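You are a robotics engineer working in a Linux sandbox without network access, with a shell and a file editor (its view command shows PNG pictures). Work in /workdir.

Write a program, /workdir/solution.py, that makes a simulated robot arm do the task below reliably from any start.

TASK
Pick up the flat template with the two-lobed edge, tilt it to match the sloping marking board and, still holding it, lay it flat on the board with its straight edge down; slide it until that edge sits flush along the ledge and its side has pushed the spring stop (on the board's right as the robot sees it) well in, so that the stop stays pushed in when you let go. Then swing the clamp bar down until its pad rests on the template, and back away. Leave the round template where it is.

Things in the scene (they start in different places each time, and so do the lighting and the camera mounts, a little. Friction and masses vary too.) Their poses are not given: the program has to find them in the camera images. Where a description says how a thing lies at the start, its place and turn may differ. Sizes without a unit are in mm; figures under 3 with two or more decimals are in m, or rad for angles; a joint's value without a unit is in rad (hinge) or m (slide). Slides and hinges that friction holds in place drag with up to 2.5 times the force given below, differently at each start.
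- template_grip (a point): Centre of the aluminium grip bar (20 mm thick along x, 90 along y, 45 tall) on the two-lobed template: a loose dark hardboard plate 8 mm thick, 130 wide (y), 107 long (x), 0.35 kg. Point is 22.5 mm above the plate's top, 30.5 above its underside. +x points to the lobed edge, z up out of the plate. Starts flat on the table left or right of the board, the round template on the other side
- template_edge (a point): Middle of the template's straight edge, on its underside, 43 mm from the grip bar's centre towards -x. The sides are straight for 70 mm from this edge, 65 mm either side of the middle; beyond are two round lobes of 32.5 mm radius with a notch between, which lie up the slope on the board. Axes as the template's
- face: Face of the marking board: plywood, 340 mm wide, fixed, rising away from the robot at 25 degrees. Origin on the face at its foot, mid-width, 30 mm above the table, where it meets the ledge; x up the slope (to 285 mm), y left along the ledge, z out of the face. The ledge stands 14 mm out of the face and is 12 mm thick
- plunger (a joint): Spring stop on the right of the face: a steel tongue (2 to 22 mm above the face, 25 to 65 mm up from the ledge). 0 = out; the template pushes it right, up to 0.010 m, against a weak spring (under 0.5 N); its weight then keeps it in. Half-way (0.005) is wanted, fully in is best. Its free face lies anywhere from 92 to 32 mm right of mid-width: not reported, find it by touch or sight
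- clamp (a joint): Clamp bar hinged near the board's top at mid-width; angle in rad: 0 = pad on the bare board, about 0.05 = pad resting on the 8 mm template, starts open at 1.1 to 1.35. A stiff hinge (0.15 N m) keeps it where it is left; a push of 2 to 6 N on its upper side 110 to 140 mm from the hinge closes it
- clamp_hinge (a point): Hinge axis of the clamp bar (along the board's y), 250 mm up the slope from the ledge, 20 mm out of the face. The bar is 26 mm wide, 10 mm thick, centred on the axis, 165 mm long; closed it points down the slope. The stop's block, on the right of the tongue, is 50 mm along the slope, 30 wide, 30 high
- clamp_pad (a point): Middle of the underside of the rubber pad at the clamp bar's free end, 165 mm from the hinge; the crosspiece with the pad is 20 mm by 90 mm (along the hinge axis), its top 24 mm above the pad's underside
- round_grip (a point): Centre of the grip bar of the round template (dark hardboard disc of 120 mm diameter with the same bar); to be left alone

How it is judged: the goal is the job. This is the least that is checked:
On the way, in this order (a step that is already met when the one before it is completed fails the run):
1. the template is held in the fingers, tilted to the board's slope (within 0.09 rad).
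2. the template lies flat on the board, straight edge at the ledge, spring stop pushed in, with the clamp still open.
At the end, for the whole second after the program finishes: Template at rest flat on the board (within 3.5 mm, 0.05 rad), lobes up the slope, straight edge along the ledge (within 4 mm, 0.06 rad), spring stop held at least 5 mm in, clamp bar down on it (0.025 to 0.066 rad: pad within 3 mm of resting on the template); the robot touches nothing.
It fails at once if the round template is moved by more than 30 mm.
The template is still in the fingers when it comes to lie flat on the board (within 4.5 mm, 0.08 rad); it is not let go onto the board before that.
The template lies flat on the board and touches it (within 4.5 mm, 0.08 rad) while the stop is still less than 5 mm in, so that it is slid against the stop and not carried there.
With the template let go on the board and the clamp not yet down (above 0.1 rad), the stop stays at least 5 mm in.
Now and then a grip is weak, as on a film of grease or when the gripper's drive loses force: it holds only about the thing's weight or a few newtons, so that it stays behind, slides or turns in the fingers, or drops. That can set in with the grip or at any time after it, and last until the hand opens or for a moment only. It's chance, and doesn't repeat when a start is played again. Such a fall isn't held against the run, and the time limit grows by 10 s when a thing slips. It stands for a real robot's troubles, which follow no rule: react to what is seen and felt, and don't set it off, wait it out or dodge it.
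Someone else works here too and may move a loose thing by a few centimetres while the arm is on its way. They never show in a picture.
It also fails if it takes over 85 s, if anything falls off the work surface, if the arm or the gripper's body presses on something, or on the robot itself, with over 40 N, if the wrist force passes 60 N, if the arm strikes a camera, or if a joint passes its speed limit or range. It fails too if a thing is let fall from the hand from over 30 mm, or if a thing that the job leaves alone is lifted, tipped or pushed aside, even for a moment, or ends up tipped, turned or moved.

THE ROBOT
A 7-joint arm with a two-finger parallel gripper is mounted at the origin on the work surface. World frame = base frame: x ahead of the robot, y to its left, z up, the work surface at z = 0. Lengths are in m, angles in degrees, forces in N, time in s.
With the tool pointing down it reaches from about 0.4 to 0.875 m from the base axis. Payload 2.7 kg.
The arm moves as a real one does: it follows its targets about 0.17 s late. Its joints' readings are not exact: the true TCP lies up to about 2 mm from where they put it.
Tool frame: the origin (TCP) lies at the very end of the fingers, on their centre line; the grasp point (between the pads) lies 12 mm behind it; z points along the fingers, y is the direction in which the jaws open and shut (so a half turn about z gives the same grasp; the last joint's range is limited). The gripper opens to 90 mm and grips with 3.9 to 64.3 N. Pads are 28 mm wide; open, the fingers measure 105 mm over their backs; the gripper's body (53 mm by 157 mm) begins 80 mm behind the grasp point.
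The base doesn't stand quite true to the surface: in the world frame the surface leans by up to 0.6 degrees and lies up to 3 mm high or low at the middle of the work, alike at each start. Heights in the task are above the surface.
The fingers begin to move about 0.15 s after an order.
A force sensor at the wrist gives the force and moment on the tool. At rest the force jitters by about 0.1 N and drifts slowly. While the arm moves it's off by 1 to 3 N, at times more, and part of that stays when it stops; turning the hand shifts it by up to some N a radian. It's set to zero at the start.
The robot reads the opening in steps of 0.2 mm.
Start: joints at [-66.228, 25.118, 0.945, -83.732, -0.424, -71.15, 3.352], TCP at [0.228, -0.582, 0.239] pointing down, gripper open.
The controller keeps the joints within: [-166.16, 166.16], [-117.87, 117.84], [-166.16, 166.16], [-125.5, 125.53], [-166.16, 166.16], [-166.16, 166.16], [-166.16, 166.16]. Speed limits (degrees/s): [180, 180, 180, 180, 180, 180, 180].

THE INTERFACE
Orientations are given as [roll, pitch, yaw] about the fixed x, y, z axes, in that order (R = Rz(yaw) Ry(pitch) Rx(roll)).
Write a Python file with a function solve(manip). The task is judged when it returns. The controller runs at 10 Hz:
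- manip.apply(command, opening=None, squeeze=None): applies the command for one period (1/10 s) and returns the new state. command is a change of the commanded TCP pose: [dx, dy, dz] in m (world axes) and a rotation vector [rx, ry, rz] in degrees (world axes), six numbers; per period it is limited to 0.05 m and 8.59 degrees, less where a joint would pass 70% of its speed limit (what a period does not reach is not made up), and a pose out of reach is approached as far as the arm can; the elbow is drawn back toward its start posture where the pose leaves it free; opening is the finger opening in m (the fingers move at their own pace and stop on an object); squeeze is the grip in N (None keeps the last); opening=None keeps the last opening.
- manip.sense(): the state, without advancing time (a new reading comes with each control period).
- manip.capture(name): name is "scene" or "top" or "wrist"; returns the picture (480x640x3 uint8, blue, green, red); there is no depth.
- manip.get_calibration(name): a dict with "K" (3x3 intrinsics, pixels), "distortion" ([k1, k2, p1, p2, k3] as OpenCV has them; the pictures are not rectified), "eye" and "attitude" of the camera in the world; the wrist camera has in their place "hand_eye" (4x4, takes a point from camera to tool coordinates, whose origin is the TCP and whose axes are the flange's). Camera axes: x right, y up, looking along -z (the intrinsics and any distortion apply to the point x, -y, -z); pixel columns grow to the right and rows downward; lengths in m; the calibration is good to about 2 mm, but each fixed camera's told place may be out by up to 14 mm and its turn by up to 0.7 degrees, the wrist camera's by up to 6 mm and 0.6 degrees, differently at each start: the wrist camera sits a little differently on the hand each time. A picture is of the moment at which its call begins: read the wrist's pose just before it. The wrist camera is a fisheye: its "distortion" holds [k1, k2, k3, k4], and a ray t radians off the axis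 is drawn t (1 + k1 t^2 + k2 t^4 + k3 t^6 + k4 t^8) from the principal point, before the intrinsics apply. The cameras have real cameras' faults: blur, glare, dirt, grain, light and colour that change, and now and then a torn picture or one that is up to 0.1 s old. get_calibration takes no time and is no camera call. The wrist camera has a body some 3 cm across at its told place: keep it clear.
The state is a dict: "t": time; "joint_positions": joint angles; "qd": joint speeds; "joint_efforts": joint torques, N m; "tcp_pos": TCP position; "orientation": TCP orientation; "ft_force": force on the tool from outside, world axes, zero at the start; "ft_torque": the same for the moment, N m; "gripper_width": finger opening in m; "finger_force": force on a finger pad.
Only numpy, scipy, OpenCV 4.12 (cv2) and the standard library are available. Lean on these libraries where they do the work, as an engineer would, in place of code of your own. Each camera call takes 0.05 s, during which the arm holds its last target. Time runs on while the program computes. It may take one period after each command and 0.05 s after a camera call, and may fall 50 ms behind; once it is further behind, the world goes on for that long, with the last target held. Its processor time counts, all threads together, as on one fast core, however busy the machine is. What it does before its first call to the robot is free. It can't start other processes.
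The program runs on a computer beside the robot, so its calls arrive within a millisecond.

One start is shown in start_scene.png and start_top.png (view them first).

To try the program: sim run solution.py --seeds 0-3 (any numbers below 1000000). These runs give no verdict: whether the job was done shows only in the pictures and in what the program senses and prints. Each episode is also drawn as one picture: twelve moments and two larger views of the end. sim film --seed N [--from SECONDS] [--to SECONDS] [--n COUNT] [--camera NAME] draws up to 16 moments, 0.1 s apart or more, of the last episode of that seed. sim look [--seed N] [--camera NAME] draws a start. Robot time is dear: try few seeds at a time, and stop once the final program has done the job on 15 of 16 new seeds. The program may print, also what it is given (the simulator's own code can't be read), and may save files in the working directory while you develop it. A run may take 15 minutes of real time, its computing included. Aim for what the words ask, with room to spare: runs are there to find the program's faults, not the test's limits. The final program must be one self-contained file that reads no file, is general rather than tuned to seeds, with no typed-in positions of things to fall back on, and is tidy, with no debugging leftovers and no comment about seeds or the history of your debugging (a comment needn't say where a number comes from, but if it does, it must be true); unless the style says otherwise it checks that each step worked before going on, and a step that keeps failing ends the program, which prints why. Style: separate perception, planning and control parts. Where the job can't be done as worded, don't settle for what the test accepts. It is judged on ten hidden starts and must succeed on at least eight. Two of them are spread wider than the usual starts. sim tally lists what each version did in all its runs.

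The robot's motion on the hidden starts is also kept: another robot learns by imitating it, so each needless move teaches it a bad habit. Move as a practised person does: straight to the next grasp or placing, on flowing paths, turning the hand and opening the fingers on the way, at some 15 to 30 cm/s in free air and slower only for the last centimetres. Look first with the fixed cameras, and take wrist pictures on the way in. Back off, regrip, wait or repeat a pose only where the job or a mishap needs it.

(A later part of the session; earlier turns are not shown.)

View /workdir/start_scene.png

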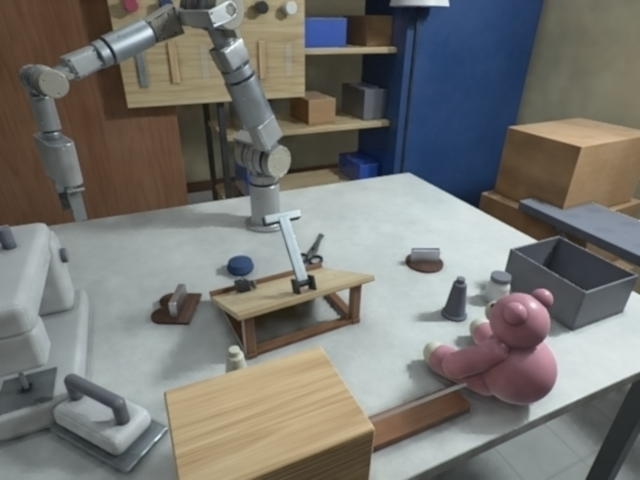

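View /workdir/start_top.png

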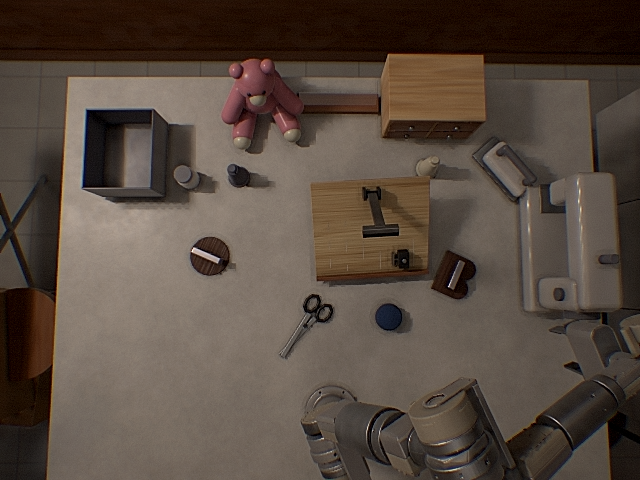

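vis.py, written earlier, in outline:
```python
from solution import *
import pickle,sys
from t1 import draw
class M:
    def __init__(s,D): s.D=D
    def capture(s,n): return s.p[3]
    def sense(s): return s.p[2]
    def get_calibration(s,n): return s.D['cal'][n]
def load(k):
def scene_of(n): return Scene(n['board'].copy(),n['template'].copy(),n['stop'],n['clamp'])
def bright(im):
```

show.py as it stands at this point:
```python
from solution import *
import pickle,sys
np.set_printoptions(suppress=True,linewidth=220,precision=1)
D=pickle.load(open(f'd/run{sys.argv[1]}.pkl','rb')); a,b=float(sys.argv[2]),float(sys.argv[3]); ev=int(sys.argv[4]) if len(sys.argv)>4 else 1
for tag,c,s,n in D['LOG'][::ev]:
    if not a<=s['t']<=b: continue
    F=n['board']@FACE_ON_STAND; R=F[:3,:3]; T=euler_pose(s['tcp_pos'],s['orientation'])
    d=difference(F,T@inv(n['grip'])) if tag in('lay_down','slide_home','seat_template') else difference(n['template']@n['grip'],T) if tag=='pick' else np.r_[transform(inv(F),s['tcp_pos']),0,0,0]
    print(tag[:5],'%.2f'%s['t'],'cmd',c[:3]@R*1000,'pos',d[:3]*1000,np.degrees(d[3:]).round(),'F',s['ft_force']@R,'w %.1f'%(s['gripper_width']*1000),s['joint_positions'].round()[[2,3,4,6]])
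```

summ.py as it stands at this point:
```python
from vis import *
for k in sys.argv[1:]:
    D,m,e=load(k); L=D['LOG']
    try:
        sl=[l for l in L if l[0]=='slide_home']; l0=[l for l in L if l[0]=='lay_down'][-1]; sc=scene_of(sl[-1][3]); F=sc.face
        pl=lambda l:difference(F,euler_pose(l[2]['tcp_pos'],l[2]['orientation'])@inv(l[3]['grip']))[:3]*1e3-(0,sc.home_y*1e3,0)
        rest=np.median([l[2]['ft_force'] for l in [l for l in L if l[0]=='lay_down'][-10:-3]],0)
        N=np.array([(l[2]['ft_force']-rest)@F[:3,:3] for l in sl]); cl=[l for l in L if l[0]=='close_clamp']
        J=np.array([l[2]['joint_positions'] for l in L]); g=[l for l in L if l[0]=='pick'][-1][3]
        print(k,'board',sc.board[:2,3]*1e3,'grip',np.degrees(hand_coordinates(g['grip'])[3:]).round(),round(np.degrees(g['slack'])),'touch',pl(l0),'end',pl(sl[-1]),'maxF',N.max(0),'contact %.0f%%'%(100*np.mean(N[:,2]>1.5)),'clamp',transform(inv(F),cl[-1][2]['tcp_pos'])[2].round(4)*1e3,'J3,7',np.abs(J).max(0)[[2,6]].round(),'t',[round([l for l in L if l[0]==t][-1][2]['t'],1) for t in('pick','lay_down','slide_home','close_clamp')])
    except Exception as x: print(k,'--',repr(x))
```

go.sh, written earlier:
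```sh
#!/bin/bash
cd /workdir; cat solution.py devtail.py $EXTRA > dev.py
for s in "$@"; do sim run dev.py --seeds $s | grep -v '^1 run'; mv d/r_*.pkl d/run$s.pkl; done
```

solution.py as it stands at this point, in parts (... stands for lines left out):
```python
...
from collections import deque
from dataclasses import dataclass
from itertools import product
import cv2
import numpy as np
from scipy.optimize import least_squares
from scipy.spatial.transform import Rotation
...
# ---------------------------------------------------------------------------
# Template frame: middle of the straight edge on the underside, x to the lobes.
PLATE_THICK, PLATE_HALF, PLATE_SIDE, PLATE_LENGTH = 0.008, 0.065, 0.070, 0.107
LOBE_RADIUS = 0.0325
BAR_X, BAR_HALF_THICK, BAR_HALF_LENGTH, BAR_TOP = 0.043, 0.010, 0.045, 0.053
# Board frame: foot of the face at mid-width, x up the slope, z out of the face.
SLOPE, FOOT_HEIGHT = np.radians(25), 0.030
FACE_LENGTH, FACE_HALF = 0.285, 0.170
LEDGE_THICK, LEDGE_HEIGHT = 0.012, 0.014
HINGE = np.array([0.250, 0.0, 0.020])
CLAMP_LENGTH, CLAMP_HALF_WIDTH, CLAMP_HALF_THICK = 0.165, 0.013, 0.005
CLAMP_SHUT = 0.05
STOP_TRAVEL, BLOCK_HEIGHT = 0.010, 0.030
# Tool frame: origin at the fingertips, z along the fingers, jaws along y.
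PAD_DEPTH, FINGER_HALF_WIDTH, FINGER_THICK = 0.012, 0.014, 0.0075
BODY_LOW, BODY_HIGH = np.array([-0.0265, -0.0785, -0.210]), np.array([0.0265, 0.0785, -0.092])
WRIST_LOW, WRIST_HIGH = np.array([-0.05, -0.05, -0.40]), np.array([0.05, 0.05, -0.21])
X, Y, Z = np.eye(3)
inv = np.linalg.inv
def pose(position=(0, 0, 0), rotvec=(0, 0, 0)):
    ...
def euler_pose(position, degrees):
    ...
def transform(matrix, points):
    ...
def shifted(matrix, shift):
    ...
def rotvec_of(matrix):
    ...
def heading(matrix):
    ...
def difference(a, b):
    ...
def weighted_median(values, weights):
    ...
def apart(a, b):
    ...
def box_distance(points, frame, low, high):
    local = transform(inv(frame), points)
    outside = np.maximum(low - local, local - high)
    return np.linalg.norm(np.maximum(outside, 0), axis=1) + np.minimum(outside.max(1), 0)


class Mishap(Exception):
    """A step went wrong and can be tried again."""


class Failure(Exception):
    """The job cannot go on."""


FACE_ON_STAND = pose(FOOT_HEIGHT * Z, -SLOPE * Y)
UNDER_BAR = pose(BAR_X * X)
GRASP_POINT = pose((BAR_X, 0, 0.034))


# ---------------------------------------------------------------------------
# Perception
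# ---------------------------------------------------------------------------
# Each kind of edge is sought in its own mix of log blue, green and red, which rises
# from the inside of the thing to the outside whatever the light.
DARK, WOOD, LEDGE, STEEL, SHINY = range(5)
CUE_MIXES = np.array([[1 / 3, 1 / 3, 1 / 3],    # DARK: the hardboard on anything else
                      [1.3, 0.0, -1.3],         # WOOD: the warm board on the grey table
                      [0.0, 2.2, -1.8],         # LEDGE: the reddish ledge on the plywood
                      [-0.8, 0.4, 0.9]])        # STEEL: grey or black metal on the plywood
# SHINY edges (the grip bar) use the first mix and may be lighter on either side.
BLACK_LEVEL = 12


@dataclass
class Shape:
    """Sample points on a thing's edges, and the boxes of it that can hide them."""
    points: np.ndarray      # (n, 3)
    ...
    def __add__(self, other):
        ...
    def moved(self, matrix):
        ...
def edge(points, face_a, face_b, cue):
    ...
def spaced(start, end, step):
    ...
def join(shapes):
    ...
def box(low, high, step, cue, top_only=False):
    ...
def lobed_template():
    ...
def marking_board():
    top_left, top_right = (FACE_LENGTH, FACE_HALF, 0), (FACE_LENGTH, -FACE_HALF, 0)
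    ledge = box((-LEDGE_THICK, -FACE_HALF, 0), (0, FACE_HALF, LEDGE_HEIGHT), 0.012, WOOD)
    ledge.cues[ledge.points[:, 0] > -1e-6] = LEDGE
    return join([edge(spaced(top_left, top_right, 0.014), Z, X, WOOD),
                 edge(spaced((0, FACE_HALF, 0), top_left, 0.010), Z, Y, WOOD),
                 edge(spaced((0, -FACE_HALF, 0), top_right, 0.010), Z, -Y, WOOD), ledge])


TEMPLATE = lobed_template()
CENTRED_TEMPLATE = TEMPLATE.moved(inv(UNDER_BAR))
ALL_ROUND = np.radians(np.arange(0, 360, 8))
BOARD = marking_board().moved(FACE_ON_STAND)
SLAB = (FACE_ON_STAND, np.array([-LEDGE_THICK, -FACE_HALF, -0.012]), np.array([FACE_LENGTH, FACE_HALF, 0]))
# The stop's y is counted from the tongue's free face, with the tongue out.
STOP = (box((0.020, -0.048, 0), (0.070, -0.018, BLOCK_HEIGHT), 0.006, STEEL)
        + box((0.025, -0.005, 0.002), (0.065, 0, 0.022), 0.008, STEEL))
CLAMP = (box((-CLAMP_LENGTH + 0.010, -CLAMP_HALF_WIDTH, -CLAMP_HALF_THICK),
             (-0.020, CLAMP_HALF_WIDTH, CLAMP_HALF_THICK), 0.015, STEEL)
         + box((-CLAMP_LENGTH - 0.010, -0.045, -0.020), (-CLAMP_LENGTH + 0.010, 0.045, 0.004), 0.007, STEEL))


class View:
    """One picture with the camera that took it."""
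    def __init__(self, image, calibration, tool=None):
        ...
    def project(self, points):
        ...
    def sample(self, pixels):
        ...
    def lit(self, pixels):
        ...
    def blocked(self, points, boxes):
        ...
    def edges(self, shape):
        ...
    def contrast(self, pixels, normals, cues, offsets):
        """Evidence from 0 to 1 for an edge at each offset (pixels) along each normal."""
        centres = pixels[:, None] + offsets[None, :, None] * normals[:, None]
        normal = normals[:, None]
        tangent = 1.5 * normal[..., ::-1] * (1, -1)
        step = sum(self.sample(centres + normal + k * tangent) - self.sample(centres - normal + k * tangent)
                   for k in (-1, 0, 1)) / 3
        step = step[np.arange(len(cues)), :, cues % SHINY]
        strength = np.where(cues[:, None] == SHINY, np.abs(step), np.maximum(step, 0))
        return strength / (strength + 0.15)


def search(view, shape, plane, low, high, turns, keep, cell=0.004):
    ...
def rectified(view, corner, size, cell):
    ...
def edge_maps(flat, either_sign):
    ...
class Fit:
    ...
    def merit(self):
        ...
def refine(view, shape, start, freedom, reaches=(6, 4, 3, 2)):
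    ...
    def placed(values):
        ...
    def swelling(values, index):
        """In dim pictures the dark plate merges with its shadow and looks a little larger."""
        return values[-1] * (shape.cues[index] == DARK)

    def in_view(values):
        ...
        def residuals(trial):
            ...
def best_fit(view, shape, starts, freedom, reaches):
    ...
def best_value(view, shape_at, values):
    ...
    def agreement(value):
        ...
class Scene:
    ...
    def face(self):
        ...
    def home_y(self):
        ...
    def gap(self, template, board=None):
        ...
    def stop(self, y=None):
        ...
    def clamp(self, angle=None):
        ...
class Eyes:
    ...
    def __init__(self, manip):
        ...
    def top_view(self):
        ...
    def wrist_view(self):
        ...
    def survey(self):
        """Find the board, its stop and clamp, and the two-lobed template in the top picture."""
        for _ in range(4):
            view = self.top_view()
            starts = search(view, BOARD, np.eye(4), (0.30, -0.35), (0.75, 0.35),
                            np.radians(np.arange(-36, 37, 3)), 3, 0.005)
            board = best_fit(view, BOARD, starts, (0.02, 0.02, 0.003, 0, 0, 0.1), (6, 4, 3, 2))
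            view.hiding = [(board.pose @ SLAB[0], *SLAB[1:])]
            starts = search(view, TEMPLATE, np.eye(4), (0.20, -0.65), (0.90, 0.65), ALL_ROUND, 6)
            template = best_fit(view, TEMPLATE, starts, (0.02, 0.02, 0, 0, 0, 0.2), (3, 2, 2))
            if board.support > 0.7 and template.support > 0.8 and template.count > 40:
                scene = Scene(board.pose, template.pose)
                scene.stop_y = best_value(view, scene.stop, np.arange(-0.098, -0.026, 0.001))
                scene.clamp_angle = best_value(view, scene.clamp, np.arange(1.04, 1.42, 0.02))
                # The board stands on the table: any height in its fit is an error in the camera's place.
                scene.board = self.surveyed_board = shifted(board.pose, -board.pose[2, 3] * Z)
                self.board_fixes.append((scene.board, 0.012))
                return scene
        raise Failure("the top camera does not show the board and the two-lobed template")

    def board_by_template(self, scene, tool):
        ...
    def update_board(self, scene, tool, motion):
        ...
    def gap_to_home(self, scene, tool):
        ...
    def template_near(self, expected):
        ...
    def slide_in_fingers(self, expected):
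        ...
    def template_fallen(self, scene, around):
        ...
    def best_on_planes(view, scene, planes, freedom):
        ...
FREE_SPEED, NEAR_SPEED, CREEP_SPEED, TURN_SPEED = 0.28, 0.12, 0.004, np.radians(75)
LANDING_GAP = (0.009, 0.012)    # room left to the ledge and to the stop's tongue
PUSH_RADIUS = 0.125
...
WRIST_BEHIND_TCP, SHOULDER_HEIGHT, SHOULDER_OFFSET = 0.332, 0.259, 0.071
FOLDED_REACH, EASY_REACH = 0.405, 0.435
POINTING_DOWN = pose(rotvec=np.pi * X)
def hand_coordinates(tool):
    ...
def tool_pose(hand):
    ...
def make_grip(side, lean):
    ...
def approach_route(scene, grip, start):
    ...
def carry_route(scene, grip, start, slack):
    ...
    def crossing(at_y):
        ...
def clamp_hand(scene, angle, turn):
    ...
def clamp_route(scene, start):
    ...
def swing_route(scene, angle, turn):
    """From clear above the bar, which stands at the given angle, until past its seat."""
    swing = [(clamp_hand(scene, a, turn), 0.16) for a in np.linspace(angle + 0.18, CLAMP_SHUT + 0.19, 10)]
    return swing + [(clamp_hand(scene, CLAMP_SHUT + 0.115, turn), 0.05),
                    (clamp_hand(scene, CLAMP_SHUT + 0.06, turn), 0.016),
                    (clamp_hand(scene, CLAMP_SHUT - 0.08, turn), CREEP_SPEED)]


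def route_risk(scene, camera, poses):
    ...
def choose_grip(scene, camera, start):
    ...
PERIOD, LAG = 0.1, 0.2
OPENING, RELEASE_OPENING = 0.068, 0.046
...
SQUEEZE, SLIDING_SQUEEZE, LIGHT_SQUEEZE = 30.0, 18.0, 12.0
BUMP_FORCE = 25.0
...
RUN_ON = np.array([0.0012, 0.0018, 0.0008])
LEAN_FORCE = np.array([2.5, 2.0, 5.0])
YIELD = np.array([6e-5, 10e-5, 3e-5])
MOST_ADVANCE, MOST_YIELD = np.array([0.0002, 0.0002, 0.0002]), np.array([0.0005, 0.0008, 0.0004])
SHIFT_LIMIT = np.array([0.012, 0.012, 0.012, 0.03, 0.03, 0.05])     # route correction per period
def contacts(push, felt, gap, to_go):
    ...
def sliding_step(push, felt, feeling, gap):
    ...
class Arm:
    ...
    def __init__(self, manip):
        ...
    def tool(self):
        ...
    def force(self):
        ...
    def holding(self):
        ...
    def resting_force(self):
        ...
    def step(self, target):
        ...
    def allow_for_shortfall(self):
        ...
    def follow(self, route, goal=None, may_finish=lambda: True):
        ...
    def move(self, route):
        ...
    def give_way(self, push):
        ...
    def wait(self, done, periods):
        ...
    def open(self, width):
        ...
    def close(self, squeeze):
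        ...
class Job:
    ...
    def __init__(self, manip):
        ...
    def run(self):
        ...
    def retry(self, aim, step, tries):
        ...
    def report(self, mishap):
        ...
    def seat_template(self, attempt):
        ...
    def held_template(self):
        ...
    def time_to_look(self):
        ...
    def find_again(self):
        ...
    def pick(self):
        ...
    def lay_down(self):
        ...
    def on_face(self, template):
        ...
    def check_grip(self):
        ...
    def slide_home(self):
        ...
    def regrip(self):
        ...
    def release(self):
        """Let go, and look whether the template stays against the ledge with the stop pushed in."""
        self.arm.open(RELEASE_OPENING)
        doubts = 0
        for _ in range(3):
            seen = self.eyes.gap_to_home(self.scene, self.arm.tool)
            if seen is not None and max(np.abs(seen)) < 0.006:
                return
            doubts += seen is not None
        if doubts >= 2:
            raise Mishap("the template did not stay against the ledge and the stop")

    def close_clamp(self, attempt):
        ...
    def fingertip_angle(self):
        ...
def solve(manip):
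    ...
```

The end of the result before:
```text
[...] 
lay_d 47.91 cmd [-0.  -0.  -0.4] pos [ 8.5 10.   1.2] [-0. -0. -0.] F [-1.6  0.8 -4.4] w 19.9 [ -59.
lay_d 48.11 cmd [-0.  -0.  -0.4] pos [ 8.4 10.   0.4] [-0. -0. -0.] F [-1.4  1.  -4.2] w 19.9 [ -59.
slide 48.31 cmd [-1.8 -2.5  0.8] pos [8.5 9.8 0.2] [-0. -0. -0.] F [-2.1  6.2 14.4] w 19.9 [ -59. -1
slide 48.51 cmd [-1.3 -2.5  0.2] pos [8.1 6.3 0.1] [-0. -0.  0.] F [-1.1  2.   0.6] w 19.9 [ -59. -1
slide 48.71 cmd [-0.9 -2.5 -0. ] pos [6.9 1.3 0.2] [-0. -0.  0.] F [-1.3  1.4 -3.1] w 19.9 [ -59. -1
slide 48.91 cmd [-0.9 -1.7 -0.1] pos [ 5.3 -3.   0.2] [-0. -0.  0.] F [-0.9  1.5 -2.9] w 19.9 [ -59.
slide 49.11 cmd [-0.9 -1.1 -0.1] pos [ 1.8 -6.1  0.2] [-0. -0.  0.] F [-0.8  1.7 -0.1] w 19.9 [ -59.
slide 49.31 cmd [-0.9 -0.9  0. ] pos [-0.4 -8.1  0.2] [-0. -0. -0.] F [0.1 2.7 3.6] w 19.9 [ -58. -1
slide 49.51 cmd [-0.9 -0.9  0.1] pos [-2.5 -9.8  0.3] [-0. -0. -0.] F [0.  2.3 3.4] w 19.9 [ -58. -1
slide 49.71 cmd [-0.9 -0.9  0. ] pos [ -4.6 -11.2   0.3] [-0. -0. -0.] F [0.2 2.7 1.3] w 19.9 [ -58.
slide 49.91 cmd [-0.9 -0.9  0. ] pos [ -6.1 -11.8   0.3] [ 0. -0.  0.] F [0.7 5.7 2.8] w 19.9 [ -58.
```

```bash
cd /workdir && cat > sv.py <<'E'
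from vis import *
out=[]
for k in sys.argv[1:]:
    D,m,e=load(k); m.p=D['PIC'][0]; sc=e.survey(); v=e.top_view()
    starts = search(v, BOARD, np.eye(4), (0.30, -0.35), (0.75, 0.35),np.radians(np.arange(-36, 37, 3)), 3, 0.005)
    F=[refine(v, BOARD, s, (0.02, 0.02, 0.003, 0, 0, 0.1), (6, 4, 3, 2)) for s in starts]
    print(k,[(s[:2,3]*1e3,f.pose[:3,3]*1e3,round(f.support,2),int(f.count)) for s,f in zip(starts,F)])
    b=max(F,key=lambda f:f.merit).pose
    c=v.project(transform(sc.face,[(0.14,0,0)]))[0].astype(int); S=6
    im=cv2.resize(m.p[3][c[1]-70:c[1]+70,c[0]-75:c[0]+75],None,fx=S,fy=S,interpolation=cv2.INTER_CUBIC)
    for sh,col in((BOARD.moved(b),(0,255,0)),(sc.stop(),(255,255,0))):
        for q in v.edges(sh)[1]: cv2.circle(im,tuple(((q-c+(75,70)+.5)*S).astype(int)),2,col,-1)
    out.append(im)
tile(out,2)
E
python3 sv.py 37 12; python3 show.py 37 7.5 9 | cut -c1-100
```

View /workdir/d/a.png

```text
37 [(array([ 440., -105.]), array([ 440.4, -101.6,   20.1]), np.float64(0.72), 120), (array([435., -75.]), array([431.2, -72.5,  -1.1]), np.float64(0.44), 120), (array([ 440., -235.]), array([ 438.2, -236.5,    0. ]), np.float64(0.6), 92)]
12 [(array([430., 140.]), array([429.8, 142.3,  -6.4]), np.float64(0.97), 120), (array([430., 115.]), array([429.7, 142.2,  -5.8]), np.float64(0.96), 120), (array([430., 165.]), array([429.8, 142.4,  -6.4]), np.float64(0.97), 120)]
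lay_d 7.57 cmd [ 3.1 -0.  -7.4] pos [-3.8 12.4 58.1] [0. 6. 0.] F [-1.7  1.3 -3.2] w 19.9 [ -36. -12
lay_d 7.67 cmd [ 3.1 -0.  -7.4] pos [-0.6 13.1 50.4] [0. 5. 0.] F [-1.7  0.2 -3.8] w 19.9 [ -37. -12
lay_d 7.82 cmd [ 3.4  0.3 -7.2] pos [ 1.2 11.4 40.6] [0. 3. 0.] F [-1.6 -0.  -4.7] w 19.9 [ -39. -12
lay_d 7.92 cmd [ 2.6  0.3 -6. ] pos [ 4.6 11.9 34.2] [0. 2. 0.] F [-1.2  0.7 -3.7] w 19.9 [ -40. -12
lay_d 8.02 cmd [ 1.8  0.3 -4.8] pos [ 8.1 13.7 27.3] [0. 1. 0.] F [-0.3  0.8 -5.2] w 19.9 [ -40. -12
lay_d 8.17 cmd [ 0.8  0.1 -3.6] pos [11.5 14.5 19.4] [0. 0. 0.] F [-1.3  1.7 -4.8] w 19.9 [ -41. -12
lay_d 8.27 cmd [-0.3 -0.2 -2.3] pos [12.6 12.9 16.6] [ 0. -0.  0.] F [-2.1  0.9 -4.3] w 19.9 [ -41. 
lay_d 8.37 cmd [-0.1 -0.1 -1.7] pos [12.5  9.5 14.1] [-0. -0.  0.] F [-2.3  0.5 -4.3] w 19.9 [ -40. 
lay_d 8.52 cmd [-0.6 -0.3 -1. ] pos [11.9 11.3  8.9] [-0. -0. -0.] F [-1.9  0.4 -4.7] w 19.9 [ -40. 
lay_d 8.62 cmd [-0.4 -0.4 -0.3] pos [11.  11.3  7. ] [-0. -0. -0.] F [-1.4  2.4 -0.5] w 20.0 [ -40. 
slide 8.82 cmd [-1.7 -2.5  0.8] pos [ 9.7  8.7 -0.5] [-0. -0.  0.] F [-3.   2.  20.4] w 20.0 [ -40. 
slide 8.92 cmd [-0.5 -1.   0.4] pos [ 9.6  8.4 -1.3] [-0. -0.  0.] F [0.5 1.1 1.9] w 19.9 [ -40. -12
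```

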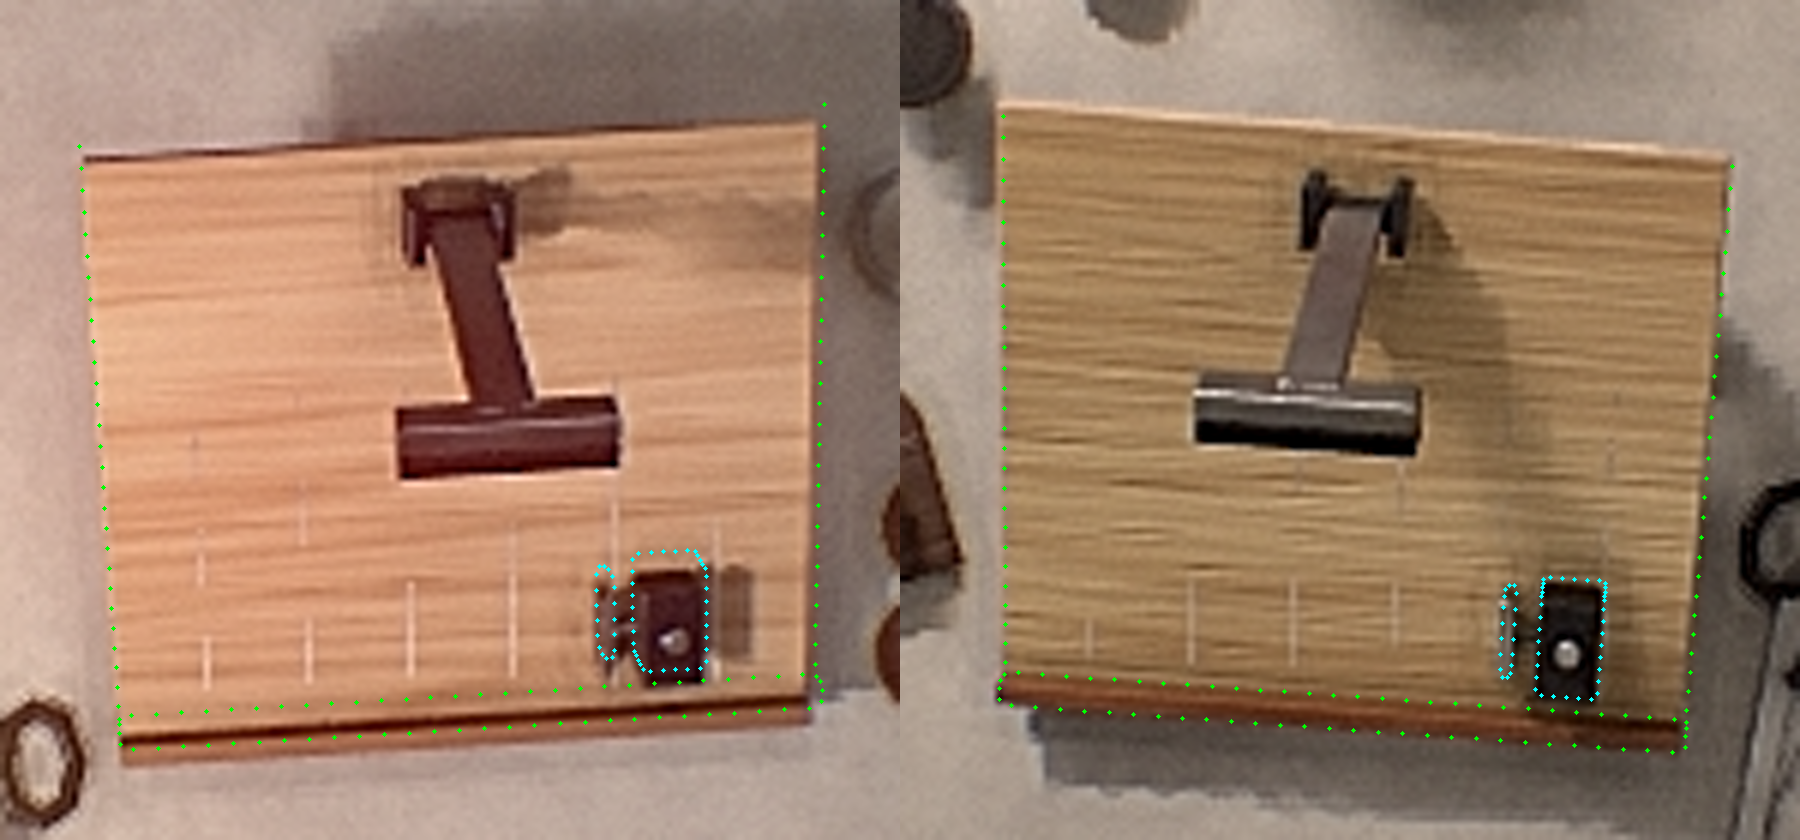

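```bash
cd /workdir && mkdir -p st && cat > probe2.py <<'E'
import pickle,time
def solve(m):
    pickle.dump(dict(im=[m.capture('top') for _ in range(2)],cal={n:m.get_calibration(n) for n in('top','wrist')}),open('/workdir/st/p%d.pkl'%int(time.time()*1000),'wb'))
E
sim run probe2.py --seeds 40-87 | tail -1
python3 - <<'E'
import pickle,glob,os
for i,f in enumerate(sorted(glob.glob('/workdir/st/p*.pkl'))): os.rename(f,'/workdir/st/a%d.pkl'%(i+40))
for k in range(38):
    D=pickle.load(open(f'/workdir/d/run{k}.pkl','rb')); pickle.dump(dict(im=[D['PIC'][0][3]],cal=D['cal']),open(f'/workdir/st/a{k}.pkl','wb'))
E
cat > ev.py <<'E'
import sys,types,glob,pickle,numpy as np,re
from multiprocessing import Pool
np.set_printoptions(suppress=True,linewidth=220,precision=2)
src=open('solution.py').read()
KS=sorted(int(re.findall(r'\d+',f)[0]) for f in glob.glob('st/a*.pkl'))
class M:
    def __init__(s,k): s.D=pickle.load(open(f'st/a{k}.pkl','rb'))
    def capture(s,n): return s.D['im'][0]
    def get_calibration(s,n): return s.D['cal'][n]
def build(mods):
    s=src
    for a,b in mods:
        assert a in s,a
        s=s.replace(a,b)
    s=s.replace("                return scene\n","                self.dbg=(board,template,view)\n                return scene\n")
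    mod=types.ModuleType('sol'); sys.modules['sol']=mod; exec(s,mod.__dict__); return mod
def one(a):
    mods,k=a; S=build(mods); e=S.Eyes(M(k))
    try: sc=e.survey()
    except S.Failure: return [k,0,0,0,0,0,0]
    b,t,v=e.dbg; v.hiding=[]
    F=b.pose@S.FACE_ON_STAND@S.pose(sc.stop_y*S.Y); blk=S.box((0.020, -0.048, 0), (0.070, -0.018, .03), 0.004, S.DARK)
    f=S.best_fit(v,blk,[F@S.pose(x*S.X) for x in(-.008,0,.008)],(.01,.01,0,0,0,0),(3,2,2)); d=S.difference(F,f.pose)
    return [k,b.support,b.pose[2,3]*1e3,d[0]*1e3,d[1]*1e3,t.support,f.support]
def run(name,mods):
    with Pool(4) as p: R=np.array(p.map(one,[(mods,k) for k in KS]))
    pc=lambda c:np.percentile(R[:,c],[0,5,50,95,100])
    print(name,'sup',pc(1),'z',pc(2).round(),'dx',pc(3).round(1),'dy',pc(4).round(1),'tsup',pc(5)[:2],'odd',R[(R[:,1]<.85)|(abs(R[:,3]-np.median(R[:,3]))>3)|(abs(R[:,4])>2.5)|(R[:,5]<.9),0].astype(int))
    return R
if __name__=='__main__': run('base',[])
E
OMP_NUM_THREADS=1 python3 ev.py
```

```text
48 run
base sup [0.72 0.94 0.99 1.   1.  ] z [-21. -12.   3.  19.  23.] dx [-10.8  -2.3  -1.4  -0.6  -0.2] dy [-0.2  0.   1.1  2.9  4.7] tsup [0.97 0.99] odd [ 2  8 24 29 37 52]
```

```bash
cd /workdir && cat > ev2.py <<'E'
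from ev import *
led=[("ledge.cues[ledge.points[:, 0] > -1e-6] = LEDGE","ledge.cues[ledge.points[:, 0] > -1e-6] = DARK"),("(shape.cues[index] == DARK)","(shape.cues[index] == DARK) * view.fisheye")]
top=[("edge(spaced(top_left, top_right, 0.014), Z, X, WOOD),","edge(spaced(top_left, top_right, 0.014) - 0.012 * Z, -Z, X, WOOD),")]
mix=lambda w:[("""        step = step[np.arange(len(cues)), :, cues % SHINY]
        strength = np.where(cues[:, None] == SHINY, np.abs(step), np.maximum(step, 0))
""","""        light = np.abs(step[..., DARK])
        step = step[np.arange(len(cues)), :, cues % SHINY]
        strength = np.where(cues[:, None] == SHINY, light, np.maximum(step, 0) + (cues[:, None] == WOOD) * WW * light)
""".replace('WW',str(w)))]
stop=[("BLOCK_HEIGHT), 0.006, STEEL)\n        + box((0.025, -0.005, 0.002), (0.065, 0, 0.022), 0.008, STEEL))","BLOCK_HEIGHT), 0.004, DARK))"),("-0.026, 0.001","-0.026, 0.0005")]
for n,m in dict(led=led+stop,top=top+stop,ledtop=led+top+stop,mix1=led+top+mix(1)+stop,mix2=led+top+mix(2)+stop,mixnotop=led+mix(1)+stop).items(): run(n,m)
E
OMP_NUM_THREADS=1 python3 ev2.py
```

```text
led sup [0.71 0.91 0.97 1.   1.  ] z [-20. -12.   4.  20.  23.] dx [-12.   -4.2  -1.9  -0.1   0.3] dy [-3.1 -0.6  1.   3.2  3.8] tsup [0.97 0.99] odd [ 1  2  8 28 29 31 33 37 42 43 47 52 60 65 85 87]
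top sup [0.78 0.92 0.99 1.   1.  ] z [-27. -19.  -1.  15.  19.] dx [-6.2 -1.9 -0.8 -0.   0.4] dy [-3.5 -0.8  0.6  2.   5.6] tsup [0.97 0.99] odd [14 43 64 70]
ledtop sup [0.74 0.88 0.98 1.   1.  ] z [-27. -20.  -1.  14.  19.] dx [-4.  -2.4 -1.3  0.1  0.7] dy [-2.7 -0.1  1.1  3.2  4. ] tsup [0.97 0.99] odd [ 2  8 14 24 28 29 31 33 42 43 52 60 62 70 85 87]
mix1 sup [0.85 0.92 0.99 1.   1.  ] z [-22. -17.  -3.   9.  11.] dx [-2.6 -2.3 -1.1 -0.1  1.3] dy [-2.6 -0.2  1.1  3.5  4.1] tsup [0.97 0.99] odd [ 2  8 14 25 28 31 33 42 43 52 60 62 65 77 87]
mix2 sup [0.81 0.9  0.99 1.   1.  ] z [-22. -18.  -4.   6.  10.] dx [-2.7 -2.1 -0.9  0.6  1.2] dy [-2.6 -0.2  1.1  3.3  3.9] tsup [0.97 0.99] odd [ 2  8 14 24 28 29 31 33 42 43 47 52 60 62 65 74 77 85 87]
mixnotop sup [0.73 0.9  0.99 1.   1.  ] z [-19. -16.  -1.   9.  16.] dx [-11.2  -2.5  -1.3  -0.3   1.2] dy [-3.7 -0.5  1.1  3.3  4.1] tsup [0.97 0.99] odd [ 2  6  8 24 28 29 31 33 37 42 52 60 62 65 77 85 87]
```

```bash
cd /workdir && cat >> ev2.py <<'E'
E
sed -i '$d' ev2.py; cat >> ev2.py <<'E'
led2=[("[0.0, 2.2, -1.8],    ","[0.2, 1.5, -0.9],    ")]
t15=[(top[0][0],top[0][1].replace('0.012','0.016'))]
for n,m in dict(a=top+mix(1),b=led+top+mix(1),c=led2+top+mix(1),d=led2+t15+mix(1),e=led2+top+mix(.5)).items(): run(n,m)
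E
OMP_NUM_THREADS=1 python3 ev2.py
```

```text
a sup [0.85 0.95 1.   1.   1.  ] z [-23. -17.  -2.   9.  12.] dx [-2.1 -1.6 -0.7  0.1  0.5] dy [-0.1  0.1  1.1  2.4  5.9] tsup [0.97 0.99] odd [ 2  8 24 52]
b sup [0.85 0.92 0.99 1.   1.  ] z [-22. -17.  -3.   9.  11.] dx [-2.5 -2.1 -1.1  0.4  1.3] dy [-0.5  0.2  1.7  3.8  4.1] tsup [0.97 0.99] odd [ 2  3  4  8 24 28 29 31 33 35 37 42 47 52 59 60 61 65 66 77 85 87]
c sup [0.85 0.94 1.   1.   1.  ] z [-23. -17.  -3.   9.  12.] dx [-2.2 -1.6 -0.8  0.   0.4] dy [-0.2  0.1  1.1  2.4  5.8] tsup [0.97 0.99] odd [ 2  8 24 52]
d sup [0.85 0.94 1.   1.   1.  ] z [-23. -18.  -3.   7.  10.] dx [-2.9 -1.5 -0.7  0.3  0.5] dy [-0.2  0.1  1.1  2.5  5.7] tsup [0.97 0.99] odd [ 2  8 24 29 52]
e sup [0.91 0.96 1.   1.   1.  ] z [-23. -18.  -1.  12.  18.] dx [-2.3 -1.9 -1.  -0.   0.2] dy [-0.3  0.3  1.1  2.4  5.6] tsup [0.97 0.99] odd [24 29 65]
```

```bash
cd /workdir && python3 - <<'E'
s=open('solution.py').read()
def rep(a,b):
    global s
    assert s.count(a)==1,(s.count(a),a)
    s=s.replace(a,b)
rep("edge(spaced(top_left, top_right, 0.014), Z, X, WOOD),","edge(spaced(top_left, top_right, 0.014) - FACE_THICK * Z, -Z, X, WOOD),")
rep("FACE_LENGTH, FACE_HALF = 0.285, 0.170","FACE_LENGTH, FACE_HALF, FACE_THICK = 0.285, 0.170, 0.012")
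rep("np.array([-LEDGE_THICK, -FACE_HALF, -0.012])","np.array([-LEDGE_THICK, -FACE_HALF, -FACE_THICK])")
rep("""        step = step[np.arange(len(cues)), :, cues % SHINY]
        strength = np.where(cues[:, None] == SHINY, np.abs(step), np.maximum(step, 0))
""","""        either_way = np.abs(step[..., DARK])
        rise = np.maximum(step[np.arange(len(cues)), :, cues % SHINY], 0)
        strength = np.where(cues[:, None] == SHINY, either_way, rise + 0.7 * (cues[:, None] == WOOD) * either_way)
""")
rep("# SHINY edges (the grip bar) use the first mix and may be lighter on either side.\n","# SHINY edges (the grip bar) use the first mix and may be lighter on either side. Such a\n# step in brightness also counts for WOOD edges, since colour alone places them poorly.\n")
rep("""            if seen is not None and max(np.abs(seen)) < 0.006:""","""            if seen is not None and max(seen - self.scene.gap(self.scene.template)) < 0.006:""")
rep('''look whether the template stays against the ledge with the stop pushed in.''','''look whether the template stays where it was felt to be home.''')
rep("CLAMP_SHUT + 0.06, turn), 0.016)","CLAMP_SHUT + 0.065, turn), 0.016)")
open('solution.py','w').write(s)
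E
cat > sv2.py <<'E'
from ev import *
import cv2
R=run('now',[]); bad=R[np.argsort(-abs(R[:,4]-.5))[:7],0].astype(int).tolist()+[37]; print(R[np.isin(R[:,0],bad)])
S=build([]); out=[]
for k in bad:
    m=M(k); e=S.Eyes(m); sc=e.survey(); b,t,v=e.dbg; v.hiding=[]; sc.board=b.pose
    c=v.project(S.transform(sc.face,[(0.04,sc.stop_y-.02,0)]))[0].astype(int); Z=10
    im=cv2.resize(m.capture(0)[c[1]-20:c[1]+20,c[0]-22:c[0]+22],None,fx=Z,fy=Z,interpolation=cv2.INTER_CUBIC)
    for sh,col in((S.BOARD.moved(b.pose),(0,255,0)),(sc.stop(),(255,255,0))):
        for q in v.edges(sh)[1]: cv2.circle(im,tuple(((q-c+(22,20)+.5)*Z).astype(int)),2,col,-1)
    cv2.putText(im,str(k),(5,20),0,.7,(0,255,255),2); out.append(im)
cv2.imwrite('d/a.png',np.vstack([np.hstack(out[:4]),np.hstack(out[4:])]))
E
OMP_NUM_THREADS=1 python3 sv2.py
```

View /workdir/d/a.png

```text
now sup [0.91 0.97 1.   1.   1.  ] z [-23. -17.  -1.  10.  15.] dx [-2.2 -1.7 -0.9  0.2  0.5] dy [-0.3  0.1  1.1  2.3  5.3] tsup [0.97 0.99] odd [ 2  8 24 29]
[[  2.     1.     6.91  -1.52   2.83   1.     0.86]
 [  8.     1.     3.02  -1.16   3.93   1.     0.88]
 [ 24.     0.98  -5.31  -0.54   5.29   1.     0.91]
 [ 29.     1.   -11.2   -1.42   2.69   1.     0.93]
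 [ 34.     1.    -0.48  -2.19   2.35   1.     0.98]
 [ 37.     0.92   6.6   -1.28   1.6    1.     0.91]
 [ 52.     1.    -1.58  -1.07   2.28   1.     0.95]
 [ 60.     0.99  -8.54  -0.18   2.19   0.99   0.96]]
```

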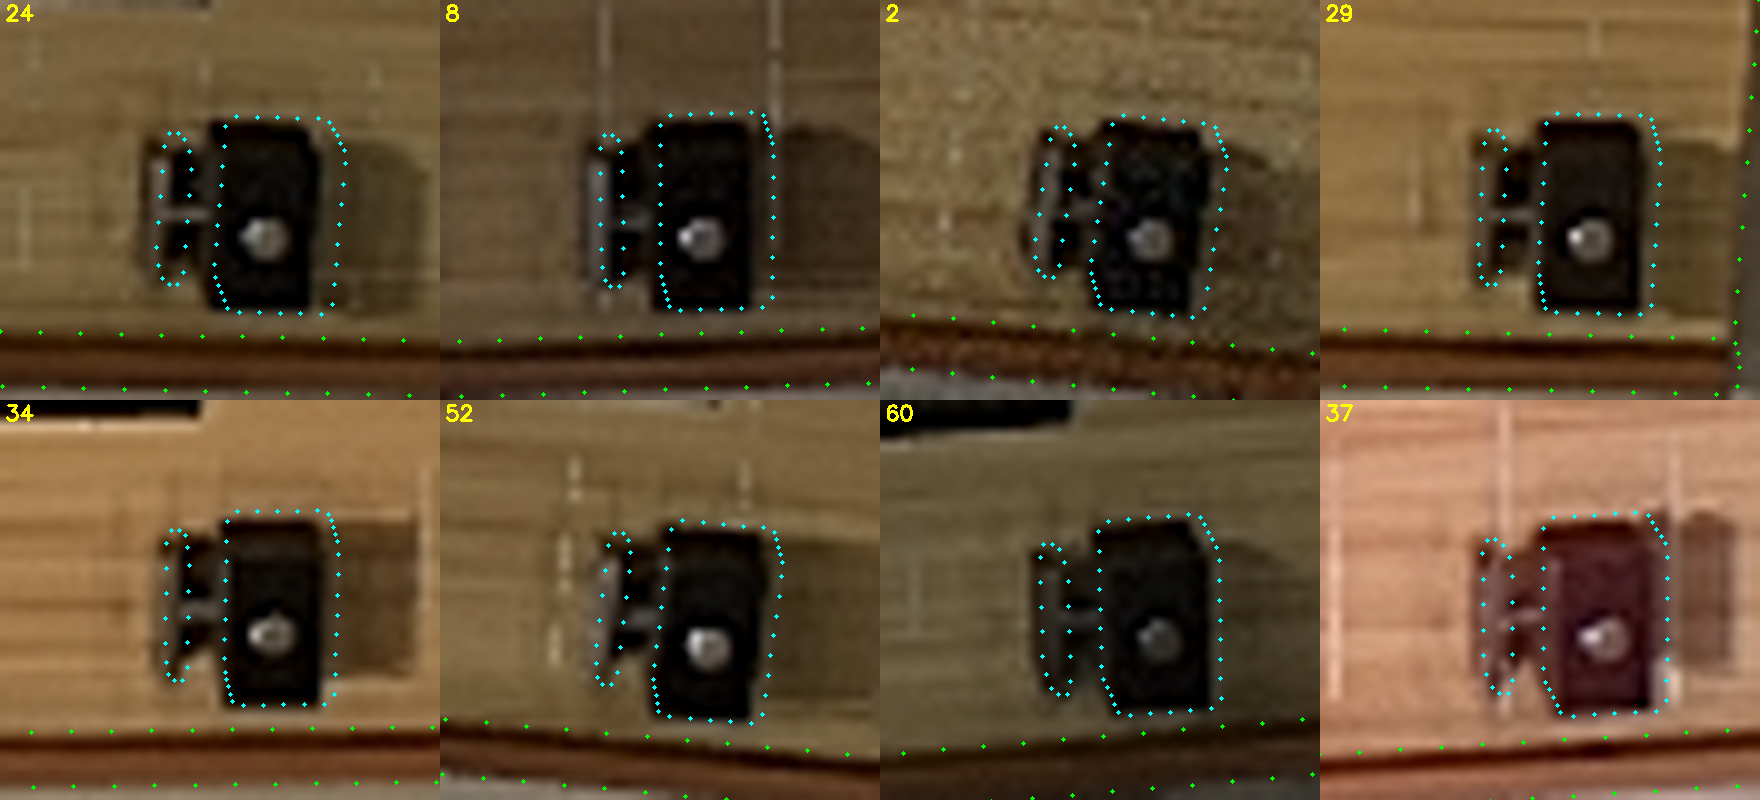

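```bash
cd /workdir && python3 - <<'E'
s=open('solution.py').read()
def rep(a,b):
    global s
    assert s.count(a)==1,(s.count(a),a)
    s=s.replace(a,b)
rep('''STOP = (box((0.020, -0.048, 0), (0.070, -0.018, BLOCK_HEIGHT), 0.006, STEEL)
        + box((0.025, -0.005, 0.002), (0.065, 0, 0.022), 0.008, STEEL))
''','''BLOCK = box((0.020, -0.048, 0), (0.070, -0.018, BLOCK_HEIGHT), 0.004, DARK)
STOP = BLOCK + box((0.025, -0.005, 0.002), (0.065, 0, 0.022), 0.008, STEEL)
''')
rep('''                scene.stop_y = best_value(view, scene.stop, np.arange(-0.098, -0.026, 0.001))
''','''                rough = scene.face @ pose(best_value(view, scene.stop, np.arange(-0.098, -0.026, 0.001)) * Y)
                block = refine(view, BLOCK, rough, (0.003, 0.01, 0, 0, 0, 0), (3, 2, 2))
                scene.stop_y = difference(scene.face, block.pose)[1]
''')
rep("# DARK: the hardboard on anything else","# DARK: hardboard or the stop's black block")
rep("# STEEL: grey or black metal on the plywood","# STEEL: grey metal on the plywood")
open('solution.py','w').write(s)
E
OMP_NUM_THREADS=1 python3 sv2.py; cat > ev3.py <<'E'
from ev import *
S=build([]); R=[]
for k in KS:
    e=S.Eyes(M(k)); sc=e.survey(); R.append([sc.stop_y*1e3,sc.clamp_angle,*sc.board[:2,3]*1e3,np.degrees(S.heading(sc.board))])
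print(np.percentile(R,[0,5,50,95,100],axis=0))
E
OMP_NUM_THREADS=1 python3 ev3.py; ./go.sh 37 24;  python3 summ.py 37 24
```

View /workdir/d/a.png

```text
now sup [0.91 0.97 1.   1.   1.  ] z [-23. -17.  -1.  10.  15.] dx [-6.3 -1.6 -0.9  0.1  0.3] dy [-0.3 -0.2  0.   0.2  5.1] tsup [0.97 0.99] odd [64]
[[  7.     1.    -3.26  -1.34  -0.16   1.     0.98]
 [ 14.     1.    -5.89   0.12  -0.28   1.     0.84]
 [ 37.     0.92   6.6   -1.2   -0.18   1.     0.91]
 [ 51.     0.98   6.19  -1.55  -0.35   1.     0.86]
 [ 53.     1.     4.63  -2.07  -0.17   1.     1.  ]
 [ 62.     1.   -13.09  -0.91  -0.17   1.     0.98]
 [ 64.     1.   -10.82  -6.31   5.05   1.     0.91]]
[[ -93.51    1.08  404.66 -130.03   -5.97]
 [ -90.63    1.12  420.65 -105.83   -5.23]
 [ -60.74    1.2   463.07  -12.82    0.93]
 [ -33.89    1.34  513.95  114.07    5.48]
 [ -32.01    1.34  535.93  144.26    5.73]]
seed 37: ran (21.22 s, 0.28 s of it while the program computed)
  peaks (forces smoothed over 0.04 s; joint_speed as a share of its limit): {'wrist_N': 19.5, 'joint_speed': 0.41}
  printed:
    slide_home [-1.2 -1.3]
    release [-1.5 -0.5]
seed 37 drawn, picture: /workdir/pics/film_142_37.png
seed 24: ran (21.88 s, 0.33 s of it while the program computed)
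  peaks (forces smoothed over 0.04 s; joint_speed as a share of its limit): {'wrist_N': 18.0, 'joint_speed': 0.56}; upsets: ['template was moved 35 mm at 1.5 s']
  printed:
    release [-0.4  3.4]
seed 24 drawn, picture: /workdir/pics/film_143_24.png
37 board [423.9 -95.5] grip [ -0.   0. -90.] 10 touch [ 8.1 20.9 -0.6] end [-0.1 -1.6 -1.2] maxF [13.5 10.8 23.5] contact 52% clamp 35.7 J3,7 [74. 75.] t [3.6, 10.3, 13.3, 19.1]
24 board [ 458.6 -100.5] grip [10. -0. 90.] 0 touch [10.3 22.3  4. ] end [-0.  -0.1  4.6] maxF [15.4 14.4 11. ] contact 87% clamp 35.7 J3,7 [ 30. 162.] t [4.0, 10.4, 14.2, 19.8]
```

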